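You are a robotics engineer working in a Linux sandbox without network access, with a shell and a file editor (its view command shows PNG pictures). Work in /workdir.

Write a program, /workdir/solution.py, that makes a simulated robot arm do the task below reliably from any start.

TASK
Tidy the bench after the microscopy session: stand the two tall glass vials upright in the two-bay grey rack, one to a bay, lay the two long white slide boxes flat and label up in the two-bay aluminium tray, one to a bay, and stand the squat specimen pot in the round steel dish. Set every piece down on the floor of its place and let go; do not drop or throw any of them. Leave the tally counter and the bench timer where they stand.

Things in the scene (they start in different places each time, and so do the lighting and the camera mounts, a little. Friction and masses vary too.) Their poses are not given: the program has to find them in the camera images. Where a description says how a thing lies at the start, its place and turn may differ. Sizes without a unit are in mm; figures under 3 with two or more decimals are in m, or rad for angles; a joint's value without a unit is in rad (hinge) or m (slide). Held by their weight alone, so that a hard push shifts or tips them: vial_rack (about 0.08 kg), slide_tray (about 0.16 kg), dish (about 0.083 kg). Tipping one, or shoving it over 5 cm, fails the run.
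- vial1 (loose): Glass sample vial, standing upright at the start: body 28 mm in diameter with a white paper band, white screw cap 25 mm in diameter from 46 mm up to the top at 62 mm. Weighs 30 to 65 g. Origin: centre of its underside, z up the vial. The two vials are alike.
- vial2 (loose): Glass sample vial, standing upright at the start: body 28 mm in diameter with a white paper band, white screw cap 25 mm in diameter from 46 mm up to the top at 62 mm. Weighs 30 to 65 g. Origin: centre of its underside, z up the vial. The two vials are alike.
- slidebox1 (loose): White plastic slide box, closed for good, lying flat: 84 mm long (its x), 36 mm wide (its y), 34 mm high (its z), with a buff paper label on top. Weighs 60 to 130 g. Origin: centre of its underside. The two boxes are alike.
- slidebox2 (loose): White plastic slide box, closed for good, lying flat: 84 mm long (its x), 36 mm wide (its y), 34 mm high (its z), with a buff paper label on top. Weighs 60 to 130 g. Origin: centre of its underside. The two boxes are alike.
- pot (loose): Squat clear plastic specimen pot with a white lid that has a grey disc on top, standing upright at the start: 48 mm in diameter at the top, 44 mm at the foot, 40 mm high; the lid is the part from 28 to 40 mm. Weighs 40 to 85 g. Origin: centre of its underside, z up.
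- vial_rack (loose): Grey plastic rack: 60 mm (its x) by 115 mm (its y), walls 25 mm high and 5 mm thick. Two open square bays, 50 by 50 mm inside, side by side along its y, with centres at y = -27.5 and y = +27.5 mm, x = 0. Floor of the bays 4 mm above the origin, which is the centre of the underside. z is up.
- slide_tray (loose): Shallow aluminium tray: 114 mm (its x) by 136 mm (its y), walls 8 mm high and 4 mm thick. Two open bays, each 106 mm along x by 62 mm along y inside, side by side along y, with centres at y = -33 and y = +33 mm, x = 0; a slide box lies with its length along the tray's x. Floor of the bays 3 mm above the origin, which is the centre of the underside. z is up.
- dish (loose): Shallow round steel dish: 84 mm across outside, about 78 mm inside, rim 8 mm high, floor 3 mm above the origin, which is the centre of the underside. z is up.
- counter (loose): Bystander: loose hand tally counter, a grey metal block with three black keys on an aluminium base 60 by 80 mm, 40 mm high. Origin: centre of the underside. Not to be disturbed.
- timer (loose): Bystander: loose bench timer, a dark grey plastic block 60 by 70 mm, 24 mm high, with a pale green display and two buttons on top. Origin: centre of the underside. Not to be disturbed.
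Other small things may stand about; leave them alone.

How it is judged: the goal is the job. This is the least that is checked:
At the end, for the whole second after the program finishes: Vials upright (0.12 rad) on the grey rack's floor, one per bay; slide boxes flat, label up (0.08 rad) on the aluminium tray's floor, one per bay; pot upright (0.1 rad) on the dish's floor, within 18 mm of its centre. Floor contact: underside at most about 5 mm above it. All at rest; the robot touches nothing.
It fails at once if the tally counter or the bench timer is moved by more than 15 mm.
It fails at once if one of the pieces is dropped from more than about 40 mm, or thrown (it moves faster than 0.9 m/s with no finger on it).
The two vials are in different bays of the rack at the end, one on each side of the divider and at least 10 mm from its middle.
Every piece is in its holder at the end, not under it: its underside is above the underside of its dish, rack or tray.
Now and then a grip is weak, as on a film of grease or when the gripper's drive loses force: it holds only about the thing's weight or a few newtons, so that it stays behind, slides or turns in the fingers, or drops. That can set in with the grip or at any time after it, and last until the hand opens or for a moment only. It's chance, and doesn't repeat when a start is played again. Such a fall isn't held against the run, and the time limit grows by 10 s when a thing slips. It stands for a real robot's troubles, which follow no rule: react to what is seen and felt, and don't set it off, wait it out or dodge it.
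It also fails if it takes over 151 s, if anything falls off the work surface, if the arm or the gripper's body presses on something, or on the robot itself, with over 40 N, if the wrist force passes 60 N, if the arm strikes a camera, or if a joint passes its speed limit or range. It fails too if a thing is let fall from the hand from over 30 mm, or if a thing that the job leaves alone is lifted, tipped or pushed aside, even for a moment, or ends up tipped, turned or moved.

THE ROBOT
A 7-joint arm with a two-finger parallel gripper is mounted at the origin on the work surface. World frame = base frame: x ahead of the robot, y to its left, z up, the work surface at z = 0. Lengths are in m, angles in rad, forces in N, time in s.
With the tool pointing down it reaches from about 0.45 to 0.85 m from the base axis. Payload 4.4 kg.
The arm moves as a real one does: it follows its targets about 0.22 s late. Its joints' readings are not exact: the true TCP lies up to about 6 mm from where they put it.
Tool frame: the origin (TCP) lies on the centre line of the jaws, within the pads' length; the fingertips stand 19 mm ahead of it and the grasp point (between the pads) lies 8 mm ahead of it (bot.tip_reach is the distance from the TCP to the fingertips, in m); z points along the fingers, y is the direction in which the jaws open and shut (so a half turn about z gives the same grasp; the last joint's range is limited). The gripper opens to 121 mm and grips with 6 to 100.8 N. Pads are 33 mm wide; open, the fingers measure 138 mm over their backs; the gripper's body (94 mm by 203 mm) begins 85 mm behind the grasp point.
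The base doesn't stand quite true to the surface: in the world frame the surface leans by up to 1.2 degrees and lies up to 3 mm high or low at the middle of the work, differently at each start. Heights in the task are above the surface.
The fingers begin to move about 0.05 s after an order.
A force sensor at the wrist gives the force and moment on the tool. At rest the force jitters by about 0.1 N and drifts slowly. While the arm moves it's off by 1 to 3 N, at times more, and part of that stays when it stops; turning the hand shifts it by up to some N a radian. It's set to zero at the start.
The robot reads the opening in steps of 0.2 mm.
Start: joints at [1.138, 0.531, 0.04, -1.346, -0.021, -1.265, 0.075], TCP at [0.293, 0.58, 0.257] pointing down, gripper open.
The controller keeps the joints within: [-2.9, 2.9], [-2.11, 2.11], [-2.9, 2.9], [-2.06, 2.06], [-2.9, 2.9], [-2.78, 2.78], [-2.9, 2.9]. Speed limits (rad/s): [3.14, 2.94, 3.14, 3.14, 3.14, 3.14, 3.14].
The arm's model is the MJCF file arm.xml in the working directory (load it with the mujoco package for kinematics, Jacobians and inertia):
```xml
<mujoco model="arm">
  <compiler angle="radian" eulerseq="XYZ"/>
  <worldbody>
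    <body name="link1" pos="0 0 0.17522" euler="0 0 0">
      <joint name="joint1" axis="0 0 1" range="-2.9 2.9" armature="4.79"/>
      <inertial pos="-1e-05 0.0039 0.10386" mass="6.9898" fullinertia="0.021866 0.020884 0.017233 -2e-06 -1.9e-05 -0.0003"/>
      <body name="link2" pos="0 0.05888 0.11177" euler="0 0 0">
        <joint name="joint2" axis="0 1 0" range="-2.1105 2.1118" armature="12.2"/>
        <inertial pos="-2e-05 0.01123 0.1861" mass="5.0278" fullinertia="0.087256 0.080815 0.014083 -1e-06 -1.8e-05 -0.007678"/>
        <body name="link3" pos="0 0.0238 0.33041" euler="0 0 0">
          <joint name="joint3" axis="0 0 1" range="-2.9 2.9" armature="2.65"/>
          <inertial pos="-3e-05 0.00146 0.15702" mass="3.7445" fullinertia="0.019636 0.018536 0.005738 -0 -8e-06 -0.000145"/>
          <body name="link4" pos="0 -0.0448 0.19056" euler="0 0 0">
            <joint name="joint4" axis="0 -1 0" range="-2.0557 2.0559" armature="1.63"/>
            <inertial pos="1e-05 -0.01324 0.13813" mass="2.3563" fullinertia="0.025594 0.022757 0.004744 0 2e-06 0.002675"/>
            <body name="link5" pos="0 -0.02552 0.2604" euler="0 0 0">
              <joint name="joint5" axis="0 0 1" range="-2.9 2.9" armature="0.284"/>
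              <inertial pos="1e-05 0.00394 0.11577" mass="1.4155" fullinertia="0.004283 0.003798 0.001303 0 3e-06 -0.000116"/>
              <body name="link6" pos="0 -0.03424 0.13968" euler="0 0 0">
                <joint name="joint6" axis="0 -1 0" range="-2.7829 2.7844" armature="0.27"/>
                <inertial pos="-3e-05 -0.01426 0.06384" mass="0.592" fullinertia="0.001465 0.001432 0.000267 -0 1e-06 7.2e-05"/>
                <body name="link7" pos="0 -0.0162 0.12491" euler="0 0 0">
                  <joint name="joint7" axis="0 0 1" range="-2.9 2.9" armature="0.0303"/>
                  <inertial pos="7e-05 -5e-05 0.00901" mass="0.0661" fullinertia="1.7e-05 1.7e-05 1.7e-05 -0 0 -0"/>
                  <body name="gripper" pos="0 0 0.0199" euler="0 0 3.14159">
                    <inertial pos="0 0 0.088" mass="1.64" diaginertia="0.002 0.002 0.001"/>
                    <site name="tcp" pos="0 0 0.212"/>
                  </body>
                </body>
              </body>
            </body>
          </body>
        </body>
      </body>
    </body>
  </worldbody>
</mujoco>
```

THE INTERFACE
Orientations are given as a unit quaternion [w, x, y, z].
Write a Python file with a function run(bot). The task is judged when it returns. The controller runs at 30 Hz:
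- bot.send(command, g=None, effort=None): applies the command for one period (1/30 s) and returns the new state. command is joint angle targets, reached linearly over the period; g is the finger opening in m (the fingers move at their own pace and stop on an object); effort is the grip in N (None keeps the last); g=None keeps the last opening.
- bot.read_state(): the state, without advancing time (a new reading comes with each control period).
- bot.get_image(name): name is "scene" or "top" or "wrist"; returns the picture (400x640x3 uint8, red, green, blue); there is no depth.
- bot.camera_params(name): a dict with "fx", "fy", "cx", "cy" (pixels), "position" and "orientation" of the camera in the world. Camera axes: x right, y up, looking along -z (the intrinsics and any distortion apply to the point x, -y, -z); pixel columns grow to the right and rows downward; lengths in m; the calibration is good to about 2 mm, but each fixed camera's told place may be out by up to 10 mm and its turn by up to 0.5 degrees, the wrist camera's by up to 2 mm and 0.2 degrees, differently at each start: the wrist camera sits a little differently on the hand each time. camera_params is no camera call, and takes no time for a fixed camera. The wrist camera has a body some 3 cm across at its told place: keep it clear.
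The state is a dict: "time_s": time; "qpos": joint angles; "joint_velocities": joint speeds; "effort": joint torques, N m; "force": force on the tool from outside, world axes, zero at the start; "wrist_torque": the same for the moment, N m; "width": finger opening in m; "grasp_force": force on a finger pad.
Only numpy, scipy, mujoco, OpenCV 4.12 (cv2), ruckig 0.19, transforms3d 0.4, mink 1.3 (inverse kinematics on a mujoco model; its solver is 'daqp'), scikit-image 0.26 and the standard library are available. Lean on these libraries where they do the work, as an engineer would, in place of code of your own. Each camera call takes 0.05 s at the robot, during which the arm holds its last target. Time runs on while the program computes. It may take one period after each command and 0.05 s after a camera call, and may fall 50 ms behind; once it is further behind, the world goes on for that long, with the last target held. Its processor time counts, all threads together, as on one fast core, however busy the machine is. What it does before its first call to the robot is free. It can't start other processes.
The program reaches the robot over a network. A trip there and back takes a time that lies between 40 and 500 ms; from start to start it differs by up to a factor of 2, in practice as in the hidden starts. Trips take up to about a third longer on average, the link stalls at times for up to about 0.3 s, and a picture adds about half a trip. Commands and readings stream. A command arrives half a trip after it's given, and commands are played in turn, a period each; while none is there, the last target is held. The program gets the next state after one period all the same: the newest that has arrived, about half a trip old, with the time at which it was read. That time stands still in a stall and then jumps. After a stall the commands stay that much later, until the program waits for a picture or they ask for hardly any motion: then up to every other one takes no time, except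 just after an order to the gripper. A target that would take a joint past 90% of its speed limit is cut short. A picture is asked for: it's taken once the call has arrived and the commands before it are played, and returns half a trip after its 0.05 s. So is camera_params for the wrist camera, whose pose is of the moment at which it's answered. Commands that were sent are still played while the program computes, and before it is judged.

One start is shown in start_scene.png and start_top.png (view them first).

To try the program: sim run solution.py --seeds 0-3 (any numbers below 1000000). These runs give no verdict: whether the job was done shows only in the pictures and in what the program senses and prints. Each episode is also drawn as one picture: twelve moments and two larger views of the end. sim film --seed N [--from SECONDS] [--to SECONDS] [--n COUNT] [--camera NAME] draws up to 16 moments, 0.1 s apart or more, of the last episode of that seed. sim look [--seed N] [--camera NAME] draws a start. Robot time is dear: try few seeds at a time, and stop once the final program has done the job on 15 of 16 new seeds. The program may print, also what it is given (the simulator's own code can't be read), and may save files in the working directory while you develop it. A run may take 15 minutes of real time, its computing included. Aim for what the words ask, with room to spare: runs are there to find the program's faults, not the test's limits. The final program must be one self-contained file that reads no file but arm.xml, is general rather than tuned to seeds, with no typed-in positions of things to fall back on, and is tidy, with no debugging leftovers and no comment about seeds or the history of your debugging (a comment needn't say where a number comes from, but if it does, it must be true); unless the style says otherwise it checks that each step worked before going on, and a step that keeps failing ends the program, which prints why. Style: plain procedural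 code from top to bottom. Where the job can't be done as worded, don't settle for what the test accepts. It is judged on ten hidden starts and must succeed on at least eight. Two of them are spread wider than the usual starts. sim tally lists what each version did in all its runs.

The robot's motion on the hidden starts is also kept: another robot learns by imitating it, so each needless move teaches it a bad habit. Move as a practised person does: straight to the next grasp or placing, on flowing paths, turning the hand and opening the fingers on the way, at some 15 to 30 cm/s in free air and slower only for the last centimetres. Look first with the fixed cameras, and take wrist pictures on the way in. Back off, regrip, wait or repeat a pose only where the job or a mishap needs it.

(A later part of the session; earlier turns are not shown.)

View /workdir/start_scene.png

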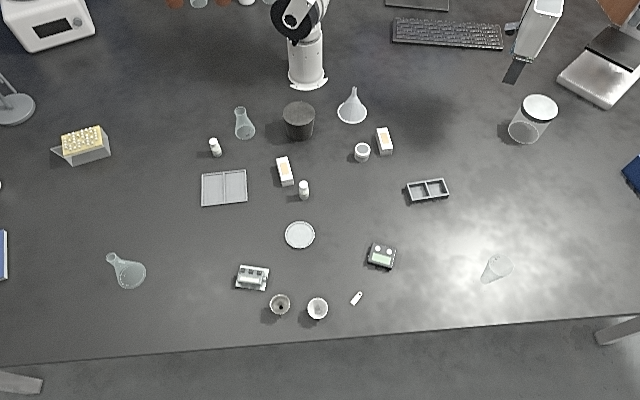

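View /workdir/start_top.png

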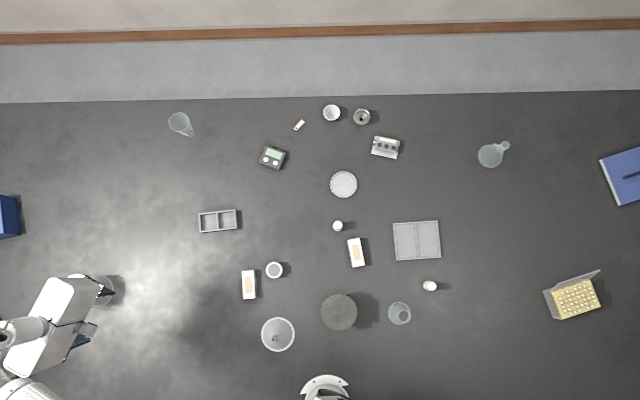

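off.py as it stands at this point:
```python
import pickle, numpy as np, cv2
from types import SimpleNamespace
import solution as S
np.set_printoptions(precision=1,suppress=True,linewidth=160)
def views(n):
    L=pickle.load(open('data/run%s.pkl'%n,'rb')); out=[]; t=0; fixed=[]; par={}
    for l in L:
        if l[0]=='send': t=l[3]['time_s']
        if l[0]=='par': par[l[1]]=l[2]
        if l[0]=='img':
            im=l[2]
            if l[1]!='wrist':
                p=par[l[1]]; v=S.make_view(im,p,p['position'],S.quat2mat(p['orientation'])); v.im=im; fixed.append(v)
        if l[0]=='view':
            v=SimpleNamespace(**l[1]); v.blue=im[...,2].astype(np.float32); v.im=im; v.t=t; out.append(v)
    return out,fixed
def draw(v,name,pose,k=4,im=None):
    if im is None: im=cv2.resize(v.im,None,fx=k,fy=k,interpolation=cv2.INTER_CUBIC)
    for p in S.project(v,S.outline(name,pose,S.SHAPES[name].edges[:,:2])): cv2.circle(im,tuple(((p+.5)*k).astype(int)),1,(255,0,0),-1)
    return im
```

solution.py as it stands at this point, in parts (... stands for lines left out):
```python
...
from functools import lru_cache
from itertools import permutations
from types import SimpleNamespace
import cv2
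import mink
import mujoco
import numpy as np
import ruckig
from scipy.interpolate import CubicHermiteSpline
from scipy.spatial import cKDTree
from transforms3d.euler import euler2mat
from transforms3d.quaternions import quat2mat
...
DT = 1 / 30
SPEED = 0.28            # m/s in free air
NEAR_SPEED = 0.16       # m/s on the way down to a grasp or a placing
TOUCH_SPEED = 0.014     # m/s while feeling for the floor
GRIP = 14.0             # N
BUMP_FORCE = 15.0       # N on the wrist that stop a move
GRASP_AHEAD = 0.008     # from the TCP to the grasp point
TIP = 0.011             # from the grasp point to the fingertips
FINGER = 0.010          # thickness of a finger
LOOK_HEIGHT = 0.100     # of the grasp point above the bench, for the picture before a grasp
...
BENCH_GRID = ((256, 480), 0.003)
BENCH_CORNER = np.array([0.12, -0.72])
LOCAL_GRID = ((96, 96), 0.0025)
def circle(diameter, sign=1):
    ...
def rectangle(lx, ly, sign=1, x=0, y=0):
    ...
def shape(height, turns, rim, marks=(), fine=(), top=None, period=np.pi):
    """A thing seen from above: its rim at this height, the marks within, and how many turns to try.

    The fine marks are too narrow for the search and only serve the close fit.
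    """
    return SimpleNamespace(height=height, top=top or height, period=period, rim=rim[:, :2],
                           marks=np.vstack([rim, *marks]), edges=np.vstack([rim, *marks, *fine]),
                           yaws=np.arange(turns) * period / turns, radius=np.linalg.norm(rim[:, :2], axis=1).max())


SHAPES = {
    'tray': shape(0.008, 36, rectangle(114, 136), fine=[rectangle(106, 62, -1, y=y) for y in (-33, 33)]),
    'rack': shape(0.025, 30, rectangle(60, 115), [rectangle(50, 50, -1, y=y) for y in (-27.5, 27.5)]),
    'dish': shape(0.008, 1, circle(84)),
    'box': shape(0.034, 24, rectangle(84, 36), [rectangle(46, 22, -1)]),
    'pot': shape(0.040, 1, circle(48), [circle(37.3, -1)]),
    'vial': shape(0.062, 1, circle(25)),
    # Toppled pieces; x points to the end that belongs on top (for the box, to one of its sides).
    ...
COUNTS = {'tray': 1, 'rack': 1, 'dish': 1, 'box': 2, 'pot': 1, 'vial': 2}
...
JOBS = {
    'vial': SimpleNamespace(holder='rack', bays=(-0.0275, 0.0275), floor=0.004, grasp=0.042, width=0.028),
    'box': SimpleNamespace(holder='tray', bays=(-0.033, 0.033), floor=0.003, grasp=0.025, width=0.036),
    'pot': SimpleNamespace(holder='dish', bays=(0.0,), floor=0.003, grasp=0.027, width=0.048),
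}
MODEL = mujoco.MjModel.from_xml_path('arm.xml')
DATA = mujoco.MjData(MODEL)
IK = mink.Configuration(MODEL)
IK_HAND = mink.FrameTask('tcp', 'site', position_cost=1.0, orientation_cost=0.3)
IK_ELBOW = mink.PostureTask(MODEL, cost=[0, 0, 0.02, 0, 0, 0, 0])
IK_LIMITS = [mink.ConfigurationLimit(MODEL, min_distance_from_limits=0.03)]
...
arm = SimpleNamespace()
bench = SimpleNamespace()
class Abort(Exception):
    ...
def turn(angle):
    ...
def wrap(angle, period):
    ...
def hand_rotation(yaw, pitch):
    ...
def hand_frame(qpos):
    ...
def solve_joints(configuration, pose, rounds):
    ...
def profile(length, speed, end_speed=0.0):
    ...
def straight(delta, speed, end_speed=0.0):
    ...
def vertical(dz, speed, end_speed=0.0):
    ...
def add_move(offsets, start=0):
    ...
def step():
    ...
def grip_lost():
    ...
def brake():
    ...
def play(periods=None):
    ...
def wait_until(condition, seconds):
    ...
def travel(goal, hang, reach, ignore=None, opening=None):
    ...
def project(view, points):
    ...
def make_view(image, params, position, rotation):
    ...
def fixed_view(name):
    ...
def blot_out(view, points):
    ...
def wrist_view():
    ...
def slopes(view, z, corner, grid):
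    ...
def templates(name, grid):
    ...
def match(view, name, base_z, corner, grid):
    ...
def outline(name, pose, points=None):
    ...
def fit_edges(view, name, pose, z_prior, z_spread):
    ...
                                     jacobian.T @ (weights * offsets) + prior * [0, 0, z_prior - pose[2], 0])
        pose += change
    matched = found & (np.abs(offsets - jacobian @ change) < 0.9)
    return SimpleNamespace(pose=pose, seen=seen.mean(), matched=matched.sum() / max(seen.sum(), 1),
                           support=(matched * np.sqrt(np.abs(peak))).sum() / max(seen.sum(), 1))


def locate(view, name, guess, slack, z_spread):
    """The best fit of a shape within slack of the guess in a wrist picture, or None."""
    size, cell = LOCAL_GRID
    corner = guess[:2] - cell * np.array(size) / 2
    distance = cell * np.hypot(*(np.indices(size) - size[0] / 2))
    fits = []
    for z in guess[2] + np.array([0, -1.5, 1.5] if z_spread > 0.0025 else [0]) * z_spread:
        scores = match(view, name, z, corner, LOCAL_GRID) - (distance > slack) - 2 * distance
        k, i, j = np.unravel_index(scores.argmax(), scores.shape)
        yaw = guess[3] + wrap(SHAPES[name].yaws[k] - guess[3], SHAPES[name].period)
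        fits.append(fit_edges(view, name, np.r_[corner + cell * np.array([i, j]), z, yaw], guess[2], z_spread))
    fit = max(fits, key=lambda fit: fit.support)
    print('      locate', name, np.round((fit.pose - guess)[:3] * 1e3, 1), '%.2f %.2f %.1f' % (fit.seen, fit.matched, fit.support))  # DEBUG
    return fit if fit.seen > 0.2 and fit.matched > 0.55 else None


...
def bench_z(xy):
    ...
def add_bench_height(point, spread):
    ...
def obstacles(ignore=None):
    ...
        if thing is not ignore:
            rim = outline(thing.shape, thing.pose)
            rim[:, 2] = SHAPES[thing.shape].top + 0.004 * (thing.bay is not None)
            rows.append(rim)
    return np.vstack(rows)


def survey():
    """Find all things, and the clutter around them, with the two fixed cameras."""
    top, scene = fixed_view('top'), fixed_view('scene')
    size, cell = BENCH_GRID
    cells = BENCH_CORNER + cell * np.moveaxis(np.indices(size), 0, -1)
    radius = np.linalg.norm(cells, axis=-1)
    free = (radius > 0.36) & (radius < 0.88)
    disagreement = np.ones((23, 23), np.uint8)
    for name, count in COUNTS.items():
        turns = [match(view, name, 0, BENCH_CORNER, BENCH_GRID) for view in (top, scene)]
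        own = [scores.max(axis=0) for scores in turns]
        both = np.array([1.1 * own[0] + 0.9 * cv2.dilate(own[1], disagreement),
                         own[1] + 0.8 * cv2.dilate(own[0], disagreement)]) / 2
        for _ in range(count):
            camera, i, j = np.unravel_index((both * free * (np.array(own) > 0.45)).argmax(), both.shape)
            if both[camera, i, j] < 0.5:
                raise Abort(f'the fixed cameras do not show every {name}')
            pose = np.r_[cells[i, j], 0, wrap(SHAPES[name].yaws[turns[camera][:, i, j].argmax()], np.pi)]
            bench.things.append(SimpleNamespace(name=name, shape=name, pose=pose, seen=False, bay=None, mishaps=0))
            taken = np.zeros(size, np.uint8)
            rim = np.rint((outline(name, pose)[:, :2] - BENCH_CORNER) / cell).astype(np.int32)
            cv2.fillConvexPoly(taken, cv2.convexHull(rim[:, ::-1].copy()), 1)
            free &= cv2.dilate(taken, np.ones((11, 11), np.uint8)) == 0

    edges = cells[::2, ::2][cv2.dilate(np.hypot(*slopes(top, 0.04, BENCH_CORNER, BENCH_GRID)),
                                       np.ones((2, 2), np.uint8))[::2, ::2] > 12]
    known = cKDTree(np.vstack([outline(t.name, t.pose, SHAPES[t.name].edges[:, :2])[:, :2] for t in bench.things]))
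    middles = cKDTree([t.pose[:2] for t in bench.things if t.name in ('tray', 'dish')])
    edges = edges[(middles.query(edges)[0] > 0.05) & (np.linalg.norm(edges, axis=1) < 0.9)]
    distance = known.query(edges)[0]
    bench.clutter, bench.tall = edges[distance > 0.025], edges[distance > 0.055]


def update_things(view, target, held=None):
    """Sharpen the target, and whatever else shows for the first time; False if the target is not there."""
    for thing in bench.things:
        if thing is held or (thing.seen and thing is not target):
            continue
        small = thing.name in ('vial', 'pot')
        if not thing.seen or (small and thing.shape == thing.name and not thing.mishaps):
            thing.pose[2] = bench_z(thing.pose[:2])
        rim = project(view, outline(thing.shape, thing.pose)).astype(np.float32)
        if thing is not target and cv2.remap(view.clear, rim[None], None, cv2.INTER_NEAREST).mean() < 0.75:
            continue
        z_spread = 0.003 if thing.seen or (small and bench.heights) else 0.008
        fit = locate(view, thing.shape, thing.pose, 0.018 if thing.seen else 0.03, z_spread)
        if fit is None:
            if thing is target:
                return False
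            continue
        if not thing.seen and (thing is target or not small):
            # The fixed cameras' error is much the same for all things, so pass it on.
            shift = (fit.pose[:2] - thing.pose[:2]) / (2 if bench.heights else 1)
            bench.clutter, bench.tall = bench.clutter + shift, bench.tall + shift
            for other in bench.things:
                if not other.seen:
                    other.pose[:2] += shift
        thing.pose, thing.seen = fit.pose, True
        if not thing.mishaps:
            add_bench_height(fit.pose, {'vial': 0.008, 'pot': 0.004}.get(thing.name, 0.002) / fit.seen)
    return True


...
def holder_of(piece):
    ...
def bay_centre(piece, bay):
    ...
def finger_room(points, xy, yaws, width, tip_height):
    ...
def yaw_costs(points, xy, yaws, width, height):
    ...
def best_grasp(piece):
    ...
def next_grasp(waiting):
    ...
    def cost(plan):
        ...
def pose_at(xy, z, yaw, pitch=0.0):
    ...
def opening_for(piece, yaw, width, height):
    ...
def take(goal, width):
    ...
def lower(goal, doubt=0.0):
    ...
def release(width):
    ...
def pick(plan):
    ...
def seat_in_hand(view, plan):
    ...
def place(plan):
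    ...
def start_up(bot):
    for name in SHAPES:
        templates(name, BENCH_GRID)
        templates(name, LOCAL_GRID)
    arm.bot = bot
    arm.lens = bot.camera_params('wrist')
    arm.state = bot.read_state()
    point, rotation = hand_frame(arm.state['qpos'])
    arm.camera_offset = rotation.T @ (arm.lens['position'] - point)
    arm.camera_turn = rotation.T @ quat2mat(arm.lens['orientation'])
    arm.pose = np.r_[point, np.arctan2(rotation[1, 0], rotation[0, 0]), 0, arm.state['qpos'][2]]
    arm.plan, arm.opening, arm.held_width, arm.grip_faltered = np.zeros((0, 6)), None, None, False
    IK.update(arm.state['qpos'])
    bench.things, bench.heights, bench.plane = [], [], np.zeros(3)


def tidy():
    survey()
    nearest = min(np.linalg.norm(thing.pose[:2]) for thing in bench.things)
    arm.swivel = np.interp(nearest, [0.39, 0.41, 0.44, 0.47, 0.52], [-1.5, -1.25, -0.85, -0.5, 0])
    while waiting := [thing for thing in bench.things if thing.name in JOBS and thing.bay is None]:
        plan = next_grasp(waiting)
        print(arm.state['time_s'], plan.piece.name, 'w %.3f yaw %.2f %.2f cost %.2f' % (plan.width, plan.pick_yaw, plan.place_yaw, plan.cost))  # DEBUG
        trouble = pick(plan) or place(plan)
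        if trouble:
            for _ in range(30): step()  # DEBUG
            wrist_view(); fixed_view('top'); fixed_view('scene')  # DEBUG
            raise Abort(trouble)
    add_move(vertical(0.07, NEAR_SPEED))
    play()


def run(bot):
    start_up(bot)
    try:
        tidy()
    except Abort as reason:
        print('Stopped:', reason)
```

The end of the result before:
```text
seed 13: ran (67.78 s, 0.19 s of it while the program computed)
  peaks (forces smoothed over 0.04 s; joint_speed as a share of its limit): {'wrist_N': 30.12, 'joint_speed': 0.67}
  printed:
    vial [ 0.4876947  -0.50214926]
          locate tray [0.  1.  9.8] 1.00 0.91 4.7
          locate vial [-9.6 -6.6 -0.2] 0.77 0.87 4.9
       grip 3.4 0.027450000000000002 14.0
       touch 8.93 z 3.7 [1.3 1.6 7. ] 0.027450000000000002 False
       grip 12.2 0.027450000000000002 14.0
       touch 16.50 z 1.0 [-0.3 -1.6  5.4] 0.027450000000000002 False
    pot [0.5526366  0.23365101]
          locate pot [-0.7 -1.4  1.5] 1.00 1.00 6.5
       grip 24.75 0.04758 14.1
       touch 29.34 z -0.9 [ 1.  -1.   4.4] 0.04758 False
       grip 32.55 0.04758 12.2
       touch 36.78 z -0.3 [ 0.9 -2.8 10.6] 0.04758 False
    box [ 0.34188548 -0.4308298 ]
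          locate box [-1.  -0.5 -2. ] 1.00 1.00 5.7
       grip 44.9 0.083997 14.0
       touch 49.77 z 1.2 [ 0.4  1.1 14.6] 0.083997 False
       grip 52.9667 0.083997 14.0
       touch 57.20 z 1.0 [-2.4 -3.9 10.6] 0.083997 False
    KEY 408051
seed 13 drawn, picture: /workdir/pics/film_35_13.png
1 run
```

```bash
cd /workdir; cp data/run13.pkl data/runlay13.pkl; python - <<'E'
from off import *
V,F=views('lay13')
ims=[cv2.resize(v.im[140:262,235:395],None,fx=3,fy=3,interpolation=cv2.INTER_CUBIC) for v in V]
cv2.imwrite('a.png',np.vstack([np.hstack(ims[i:i+3]) for i in (0,3,6)])[...,::-1])
cv2.imwrite('b.png',np.vstack([cv2.resize(F[2].im[100:340,160:560],None,fx=3,fy=3,interpolation=cv2.INTER_CUBIC),cv2.resize(F[3].im[90:330,100:500],None,fx=3,fy=3,interpolation=cv2.INTER_CUBIC)])[...,::-1])
E
```

View /workdir/a.png

View /workdir/b.png

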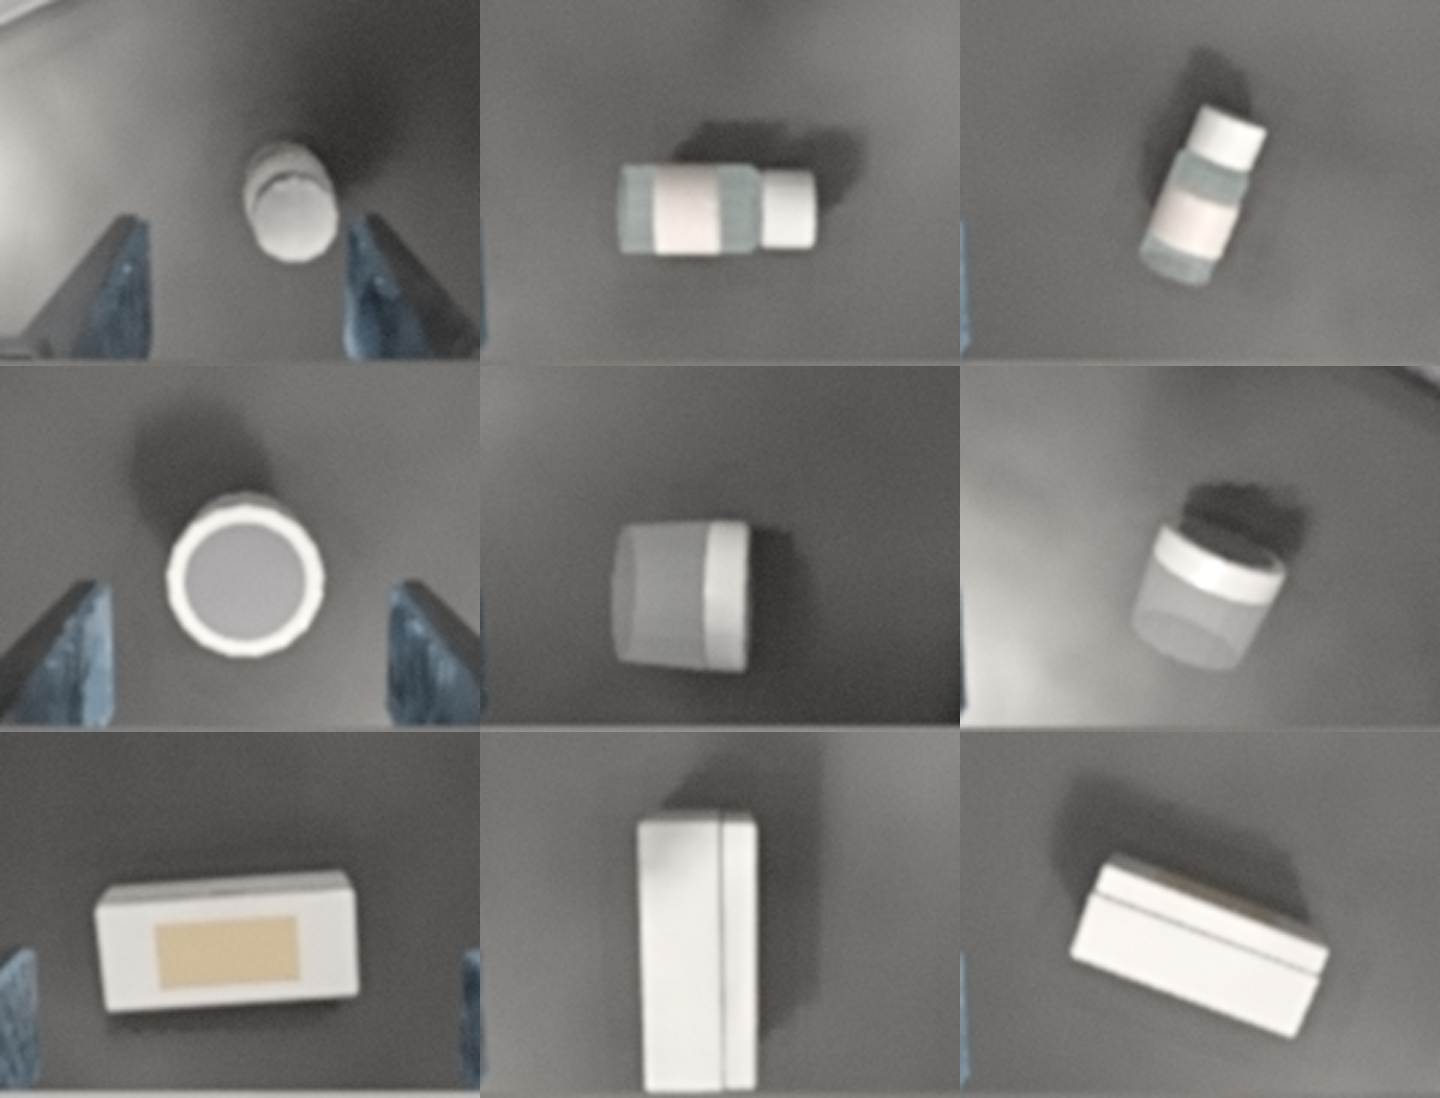

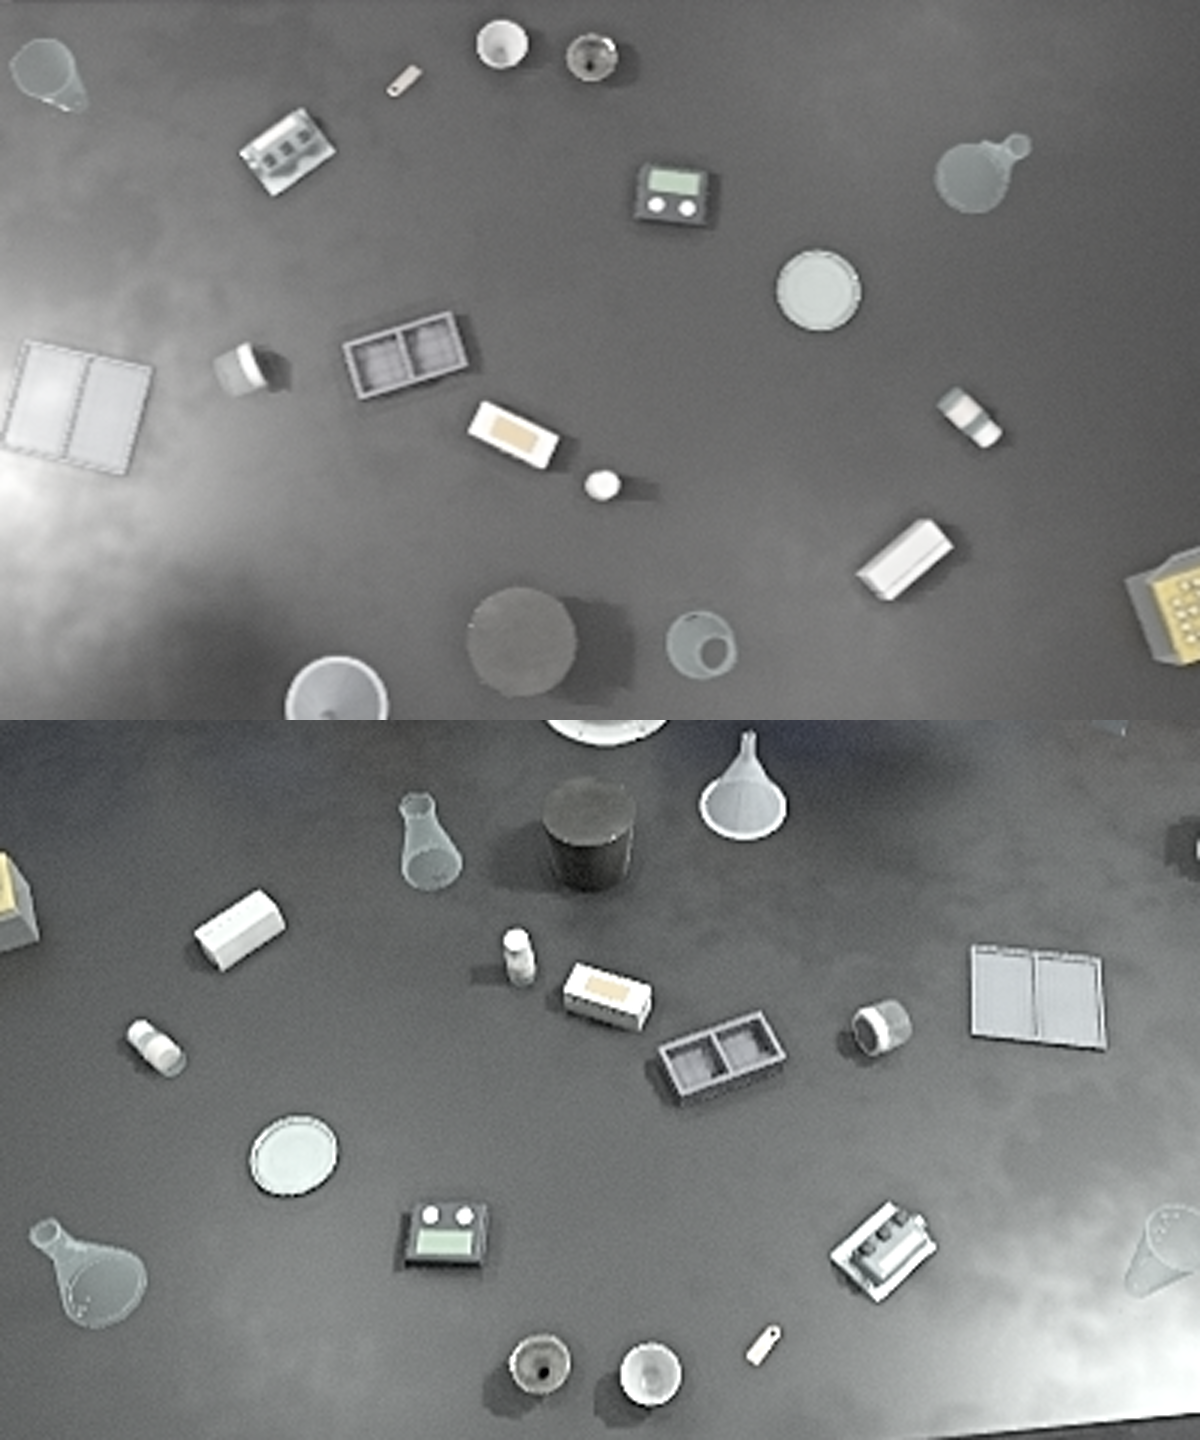

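```bash
cd /workdir; python - <<'E'
s=open('solution.py').read()
def rep(a,b):
    global s
    assert s.count(a)>=1,a
    s=s.replace(a,b)
def between(a,b,new):
    global s
    i=s.index(a); j=s.index(b,i) if b else len(s); s=s[:i]+new+s[j:]
between("    # Toppled pieces","COUNTS",'''    # Toppled pieces; x points to the end that belongs on top.
    'lying vial': shape(0.016, 36, rectangle(62, 27), [rectangle(16, 25, x=23), rectangle(20, 28, x=-10)],
                        top=0.028, period=2 * np.pi),
    'lying pot': shape(0.028, 36, rectangle(40, 46), [rectangle(12, 48, x=14)], top=0.048, period=2 * np.pi),
    'lying box': shape(0.036, 24, rectangle(34, 84)),
}
''')
rep('''def locate(view, name, guess, slack, z_spread):
    """The best fit of a shape within slack of the guess in a wrist picture, or None."""
    size, cell = LOCAL_GRID
    corner = guess[:2] - cell * np.array(size) / 2
    distance = cell * np.hypot(*(np.indices(size) - size[0] / 2))
''','''def grid_cells(corner, grid):
    return corner + grid[1] * np.moveaxis(np.indices(grid[0]), 0, -1)


def covered(things, corner, grid, margin):
    """Mask of the grid cells that lie under these things or within the margin of them."""
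    size, cell = grid
    mask = np.zeros(size, np.uint8)
    for thing in things:
        rim = np.rint((outline(thing.shape, thing.pose)[:, 1::-1] - corner[::-1]) / cell).astype(np.int32)
        cv2.fillConvexPoly(mask, cv2.convexHull(rim), 1)
    return cv2.dilate(mask, np.ones((2 * round(margin / cell) + 1,) * 2, np.uint8)) > 0


def locate(view, name, guess, slack, z_spread, others=()):
    """The best fit of a shape within slack of the guess, and off the other things, or None."""
    size, cell = LOCAL_GRID
    corner = guess[:2] - cell * np.array(size) / 2
    distance = np.linalg.norm(grid_cells(corner, LOCAL_GRID) - guess[:2], axis=-1)
    penalty = 0.06 * distance / slack + (distance > slack) + covered(others, corner, LOCAL_GRID, 0.005)
''')
rep("match(view, name, z, corner, LOCAL_GRID) - (distance > slack) - 2 * distance","match(view, name, z, corner, LOCAL_GRID) - penalty")
between("def survey","    edges = cells[::2",'''def spot(views, name, free, count=1):
    """The likeliest (score, pose) of a shape on the free cells, from both fixed cameras, best first."""
    cells = grid_cells(BENCH_CORNER, BENCH_GRID)
    turns = [match(view, name, 0, BENCH_CORNER, BENCH_GRID) for view in views]
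    top, scene = (scores.max(axis=0) for scores in turns)
    disagreement = np.ones((23, 23), np.uint8)
    both = np.array([(0.55 * top + 0.45 * cv2.dilate(scene, disagreement)) * (top > 0.45),
                     (0.5 * scene + 0.4 * cv2.dilate(top, disagreement)) * (scene > 0.45)]) * free
    found = []
    for _ in range(count):
        camera, i, j = np.unravel_index(both.argmax(), both.shape)
        yaw = wrap(SHAPES[name].yaws[turns[camera][:, i, j].argmax()], SHAPES[name].period)
        found.append((both[camera, i, j], np.r_[cells[i, j], 0, yaw]))
        both[:, np.linalg.norm(cells - cells[i, j], axis=-1) < 0.04] = 0
    return found


def survey():
    """Find all things, and the clutter around them, with the two fixed cameras."""
    top, scene = fixed_view('top'), fixed_view('scene')
    cells = grid_cells(BENCH_CORNER, BENCH_GRID)
    in_reach = np.abs(np.linalg.norm(cells, axis=-1) - 0.62) < 0.26
    for name, count in COUNTS.items():
        free = in_reach & ~covered(bench.things, BENCH_CORNER, BENCH_GRID, 0.015)
        for score, pose in spot((top, scene), name, free, count):
            if score < 0.5:
                raise Abort(f'the fixed cameras do not show every {name}')
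            bench.things.append(SimpleNamespace(name=name, shape=name, pose=pose, seen=False, bay=None, mishaps=0))

''')
rep("#RECOVERY\n",'''# ---------------------------------------------------------------- after a mishap

def set_swivel(radius):
    """Swing the elbow out as far as it takes to reach in to this radius."""
    arm.swivel = np.interp(radius, [0.39, 0.41, 0.44, 0.47, 0.52], [-1.5, -1.25, -0.85, -0.5, 0])


def easiest_yaw(xy, yaws):
    """Of these yaws, the one that the last joint reaches with the least turning."""
    last_joint = np.abs(np.arctan2(xy[1], xy[0]) - yaws + 0.7 * arm.swivel)
    return yaws[np.argmin(np.abs(yaws - arm.pose[3]) + 100 * np.maximum(last_joint - 2.2, 0))]


def seam_side(view, pose):
    """+1 or -1: the side, along x, of the seam under a toppled box's lid."""
    darkest = []
    for side in (1, -1):
        lines = [[side * x, y] for x in np.linspace(0.005, 0.009, 9) for y in np.linspace(-0.03, 0.03, 20)]
        pixels = project(view, outline('lying box', pose, np.array(lines))).astype(np.float32).reshape(9, 20, 2)
        darkest.append(cv2.remap(view.blue, pixels, None, cv2.INTER_LINEAR).mean(axis=1).min())
    return 1 if darkest[0] < darkest[1] else -1


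def look_for(piece, xy):
    """Look down on a spot and find the piece there, standing or toppled; True if it is there."""
    yaw = easiest_yaw(xy, arm.pose[3] + np.arange(-6, 7) * 0.4)
    over = xy - turn(yaw) @ [0.02, 0]
    over *= np.clip(np.linalg.norm(over), 0.40, 0.82) / np.linalg.norm(over)
    if not travel(pose_at(over, bench_z(over) + 0.13, yaw), 0.02, 0.04, opening=0.11):
        raise Abort('the hand met something on the way')
    wait_until(lambda: arm.state['width'] > 0.1 and np.abs(arm.state['joint_velocities']).max() < 0.05, 1.0)
    view = wrist_view()
    others = [thing for thing in bench.things if thing.name in JOBS and thing is not piece]
    guess, best = np.r_[xy, bench_z(xy) + 0.002, 0], 0
    for name in (piece.name, 'lying ' + piece.name):
        fit = locate(view, name, guess, 0.075, 0.008 if piece.name == 'box' else 0.003, others)
        if fit and fit.seen > 0.6 and fit.matched > 0.7 and fit.support > 2.5:
            evidence = fit.support * fit.matched * len(SHAPES[name].edges)
            if evidence > best:
                piece.shape, piece.pose, piece.seen, best = name, fit.pose, True, evidence
    if not best:
        return False
    if piece.shape == 'lying box' and seam_side(view, piece.pose) < 0:
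        piece.pose[3] += np.pi
    for thing in bench.things:
        if thing is not piece and np.linalg.norm(thing.pose[:2] - piece.pose[:2]) < 0.12:
            if not update_things(view, thing, held=piece) and thing.bay is not None:
                thing.lost = in_view(view, thing)
    return True


def search(piece):
    """Find a piece that has strayed out of the wrist camera's view, with the arm out of the way."""
    if not travel(pose_at(arm.home[:2], arm.home[2], arm.home[3]), 0.15, 0.04):
        raise Abort('the hand met something on the way')
    views = fixed_view('top'), fixed_view('scene')
    cells = grid_cells(BENCH_CORNER, BENCH_GRID)
    others = [thing for thing in bench.things if thing.name in JOBS and thing is not piece]
    free = np.abs(np.linalg.norm(cells, axis=-1) - 0.62) < 0.24
    free &= ~covered(others, BENCH_CORNER, BENCH_GRID, 0.015)
    free &= cKDTree(bench.tall).query(cells, distance_upper_bound=0.012)[0] > 0.012
    leads = [lead for name in (piece.name, 'lying ' + piece.name) for lead in spot(views, name, free, 2)]
    print('   leads', [(round(float(a), 2), np.round(b[:2], 3)) for a, b in leads])  # DEBUG
    for score, pose in sorted(leads, key=lambda lead: -lead[0])[:3]:
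        if score > 0.3 and look_for(piece, pose[:2]):
            return
    raise Abort(f'the {piece.name} cannot be found')


def room_to_roll(piece, xy, yaw):
    """Margin for the hand to lean both ways along yaw at xy; negative if it is cramped or out of reach."""
    lean = turn(yaw) @ [0.25, 0]
    wrist = np.linalg.norm([xy + lean, xy - lean], axis=1)
    margins = [wrist.min() - 0.52, 0.84 - wrist.max(), np.linalg.norm(xy) - 0.5]
    rims = [(outline(thing.shape, thing.pose)[:, :2], SHAPES[thing.shape].top) for thing in bench.things
            if thing is not piece]
    for points, top in rims + [(bench.tall, 0.15)]:
        fingers = (0.06, 0.02 + SHAPES[piece.shape].radius + FINGER)
        needed = (0.22, 0.125) if top > 0.1 else (0.15, 0.115) if top > 0.036 else fingers
        margins.append((np.abs((points - xy) @ turn(yaw)) - needed).max(axis=1).min(initial=1))
    return min(margins)


def carry_to_free_spot(piece):
    """Lay a toppled piece where, and pointing so that, it can be stood up; False on a mishap."""
    spots = [(radius * turn(angle)[:, 0], angle + np.pi / 2)
             for radius in (0.53, 0.58, 0.63, 0.68, 0.73) for angle in np.arange(-1, 1.01, 0.1)]
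    xy, along = max(spots, key=lambda s: min(room_to_roll(piece, *s), 0.015)
                    - 0.01 * np.linalg.norm(s[0] - piece.pose[:2]))
    if room_to_roll(piece, xy, along) < 0:
        raise Abort(f'there is no room to stand the {piece.name} up')
    form, points = SHAPES[piece.shape], obstacles(piece)
    height, (length, breadth) = form.top / 2 + 0.003, np.ptp(form.rim, axis=0)
    grips = [(piece.pose[:2] + turn(piece.pose[3] + quarter) @ [aside, 0], piece.pose[3] + quarter, width, aside)
             for quarter, width in ((0, breadth), (np.pi / 2, length)) for aside in (0, -0.008, 0.008)]
    at, yaw, width, _ = max(grips, key=lambda g: min(finger_room(points, g[0], [g[1]], g[2], height - TIP)[0], 0.022)
                            - 0.2 * abs(g[3]) - 0.05 * g[2])
    yaw = easiest_yaw(at, yaw + np.arange(-3, 4) * np.pi)
    set_swivel(np.linalg.norm(at))
    above = pose_at(at, piece.pose[2] + 0.08, yaw)
    if not (travel(above, TIP, 0.04, opening=opening_for(piece, yaw, width, height))
            and wait_until(lambda: arm.state['width'] < arm.opening + 0.003, 1.0)
            and take(pose_at(at, piece.pose[2] + height, yaw), width)):
        return False
    set_swivel(np.linalg.norm(xy))
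    yaw = easiest_yaw(xy, wrap(yaw + along - piece.pose[3], np.pi) + np.arange(-2, 3) * np.pi)
    return set_on_bench(piece, pose_at(xy, bench_z(xy) + height, yaw), height, width)


def roll_upright(piece):
    """Grasp a toppled piece with the hand leaning one way and set it down leaning the other; False on a mishap."""
    length, width = np.ptp(SHAPES[piece.shape].rim, axis=0)
    lowest = 0.024      # grasp height at which the leaning fingers just clear the bench
    upright_height = max(length / 2, lowest + 0.002)
    at = piece.pose[:2] + turn(piece.pose[3]) @ [upright_height - length / 2, 0]
    arm.swivel = 0.0
    yaw = easiest_yaw(at, piece.pose[3] + np.arange(-3, 4) * np.pi)
    pitch = np.pi / 4 * np.cos(yaw - piece.pose[3])
    if not (travel(pose_at(at, bench_z(at) + 0.08, yaw, pitch), 0.02, 0.04, opening=width + 0.024)
            and take(pose_at(at, bench_z(at) + lowest, yaw, pitch), width)):
        return False
    return set_on_bench(piece, pose_at(at, bench_z(at) + upright_height, yaw, -pitch), 0.045, width)


def set_on_bench(piece, goal, hang, width):
    if not travel(goal + [0, 0, 0.03, 0, 0, 0], hang, SHAPES[piece.shape].radius, ignore=piece):
        return False
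    lower(goal, 0.01)
    if grip_lost():
        return False
    arm.mishap_at = piece.pose[:3] = goal[:3]
    return release(width + 0.008)


def bay_it_stands_in(piece):
    """The free bay on whose floor the piece stands, or None."""
    job, holder = JOBS[piece.name], holder_of(piece)
    used = [thing.bay for thing in bench.things if thing.name == piece.name and thing is not piece]
    rim = (outline(piece.shape, piece.pose)[:, :2] - holder.pose[:2]) @ turn(holder.pose[3])
    for bay in job.bays:
        if piece.name == 'pot':
            inside = np.linalg.norm(rim.mean(axis=0)) < 0.013
        else:
            inside = (np.abs(rim - [0, bay]) < {'vial': (0.025, 0.025), 'box': (0.052, 0.030)}[piece.name]).all()
        if inside and piece.shape == piece.name and bay not in used:
            return bay
    return None


def recover(piece):
    """Let go, find the piece again and, if it has toppled, stand it up."""
    piece.bay, piece.lost = None, False
    for _ in range(6):
        if arm.opening == 0.0:
            release(arm.state['width'] + 0.005)
        piece.pose[:2] = xy = arm.mishap_at[:2]
        if not look_for(piece, xy):
            search(piece)
        print('   found', piece.shape, np.round(piece.pose, 3), arm.state['time_s'])  # DEBUG
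        if np.linalg.norm(piece.pose[:2]) < 0.375:
            raise Abort(f'the {piece.name} is out of reach')
        if piece.shape == piece.name:
            piece.bay = bay_it_stands_in(piece)
            return
        arm.mishap_at = piece.pose[:3].copy()
        if room_to_roll(piece, piece.pose[:2], piece.pose[3]) > 0:
            roll_upright(piece)
        else:
            carry_to_free_spot(piece)
    raise Abort(f'the {piece.name} cannot be stood up')


# ---------------------------------------------------------------- the job
''')
rep("bay=None, mishaps=0))","bay=None,\n                                                mishaps=0, lost=False))")
rep('''        rim = project(view, outline(thing.shape, thing.pose)).astype(np.float32)
        if thing is not target and cv2.remap(view.clear, rim[None], None, cv2.INTER_NEAREST).mean() < 0.75:
''','''        if thing is not target and not in_view(view, thing):
''')
rep("def update_things(",'''def in_view(view, thing):
    rim = project(view, outline(thing.shape, thing.pose)).astype(np.float32)
    return cv2.remap(view.clear, rim[None], None, cv2.INTER_NEAREST).mean() > 0.75


def update_things(''')
rep("    IK.update(arm.state['qpos'])\n","    arm.home = arm.pose.copy()\n    IK.update(arm.state['qpos'])\n")
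between("def tidy():","def run(",'''def tidy():
    survey()
    pieces = [thing for thing in bench.things if thing.name in JOBS]
    while waiting := [piece for piece in pieces if piece.bay is None]:
        set_swivel(min(np.linalg.norm(thing.pose[:2]) for piece in waiting for thing in (piece, holder_of(piece))))
        plan = next_grasp(waiting)
        print(arm.state['time_s'], plan.piece.name, 'w %.3f yaw %.2f %.2f cost %.2f' % (plan.width, plan.pick_yaw, plan.place_yaw, plan.cost))  # DEBUG
        trouble = pick(plan) or place(plan)
        if trouble:
            plan.piece.mishaps += 1
            print(f'Trouble with a {plan.piece.name}: {trouble}.')
            if plan.piece.mishaps > 4:
                raise Abort(f'the {plan.piece.name} keeps failing: {trouble}')
            recover(plan.piece)
        for piece in pieces:
            if piece.lost:
                arm.mishap_at = piece.pose[:3].copy()
                recover(piece)
    if arm.pose[2] < bench_z(arm.pose[:2]) + 0.08:
        add_move(vertical(0.06, NEAR_SPEED))
        play()


''')
open('solution.py','w').write(s)
E
python - <<'E'
from off import *
V,F=views('lay13')
for name,vs,xy in(('vial',(1,2),(.4877,-.502)),('pot',(4,5),(.5526,.2337)),('box',(7,8),(.342,-.431))):
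  for i in vs+(vs[0]-1,):
    v=V[i]; c=v.hand[:2]
    for sh in (name,'lying '+name):
        f=S.locate(v,sh,np.r_[c+.02,v.hand[2]-(.14 if i==vs[1] else .1),0],.075,.008 if name=='box' else .003)
        print(i,sh,f and (f.pose*[1e3,1e3,1e3,57.3], round(f.support*f.matched*len(S.SHAPES[sh].edges))), sh=='lying box' and f and S.seam_side(v,f.pose))
cells=S.grid_cells(S.BENCH_CORNER,S.BENCH_GRID); free=np.abs(np.linalg.norm(cells,axis=-1)-.62)<.24
for n in('vial','pot','box'):
    for sh in(n,'lying '+n): print(sh,[(round(float(a),2),(b[:2]*1e3)) for a,b in S.spot(F[2:],sh,free,4)])
E
```

```text
      locate vial [ -3.  -18.2   1. ] 1.00 0.44 2.2
1 vial None False
      locate lying vial [-18.8 -18.9   0.6] 1.00 0.56 3.1
1 lying vial (array([ 489.1, -501.1,    1.9, -138. ]), 303) False
      locate vial [-13.4 -16.3   0.4] 1.00 0.44 2.4
2 vial None False
      locate lying vial [-17.  -15.2   0.9] 1.00 0.60 3.3
2 lying vial (array([ 490.6, -497.3,    1.7, -136.5]), 352) False
      locate vial [-24.1 -36.6  -0.5] 0.72 0.61 3.3
0 vial (array([346.7, 364.4,  21.3,   4.2]), 77) False
      locate lying vial [-42.2 -37.6  -0.1] 0.50 0.39 2.0
0 lying vial None False
      locate pot [-26.9  -7.6  -0.2] 1.00 0.17 0.7
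4 pot None False
      locate lying pot [-28.8  -9.4   1.1] 1.00 0.66 3.7
4 lying pot (array([543.8, 244.7,   8.4, -69.1]), 359) False
      locate pot [-19.6 -34.6  -0.1] 1.00 0.23 0.9
5 pot None False
      locate lying pot [-32.2  -5.4  -0.1] 1.00 0.62 3.5
5 lying pot (array([540.3, 248.3,   7.6, -69.9]), 314) False
      locate pot [-21.9 -21.6  -2.5] 1.00 1.00 6.5
3 pot (array([ 372. , -301.5,    8.3,    2.7]), 858) False
      locate lying pot [-20.1 -23.7   0.1] 1.00 0.26 1.6
3 lying pot None False
      locate box [-15.  -13.9  -2.1] 0.89 0.60 4.3
7 box (array([ 346.6, -425. ,   -0.9,  -51.4]), 484) False
      locate lying box [-14.5 -15.2   8.2] 0.81 1.00 7.3
7 lying box (array([ 347.2, -426.2,    9.5,   38.5]), 860) -1
      locate box [-13.5 -12.5  -0.3] 1.00 0.54 3.9
8 box None False
      locate lying box [-15.2 -14.    7.1] 1.00 1.00 7.2
8 lying box (array([ 346.5, -424.8,    8.7,   38.6]), 854) -1
      locate box [-25.1 -23.1 -13.6] 1.00 1.00 5.7
6 box (array([419.8, 149.9,   7.3,   6.4]), 1065) False
      locate lying box [-22.6 -19.3  -2.5] 1.00 0.85 5.4
6 lying box (array([422.3, 153.7,  18.5, -83.6]), 542) -1
vial [(0.93, array([ 432., -114.])), (0.87, array([ 477., -495.])), (0.76, array([ 516., -474.])), (0.69, array([ 738., -180.]))]
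lying vial [(0.86, array([ 495., -495.])), (0.72, array([ 747., -195.])), (0.6, array([ 432., -105.])), (0.56, array([765., 204.]))]
pot [(0.0, array([ 120., -720.])), (0.0, array([ 120., -720.])), (0.0, array([ 120., -720.])), (0.0, array([ 120., -720.]))]
lying pot [(0.79, array([552., 252.])), (0.72, array([474., -45.])), (0.69, array([492.,  -9.])), (0.66, array([570.,  42.]))]
box [(0.86, array([483., -30.])), (0.6, array([ 354., -420.])), (0.56, array([786., 207.])), (0.45, array([558.,  63.]))]
lying box [(0.92, array([483., -27.])), (0.92, array([ 354., -417.])), (0.65, array([786., 207.])), (0.62, array([ 294., -684.]))]
```

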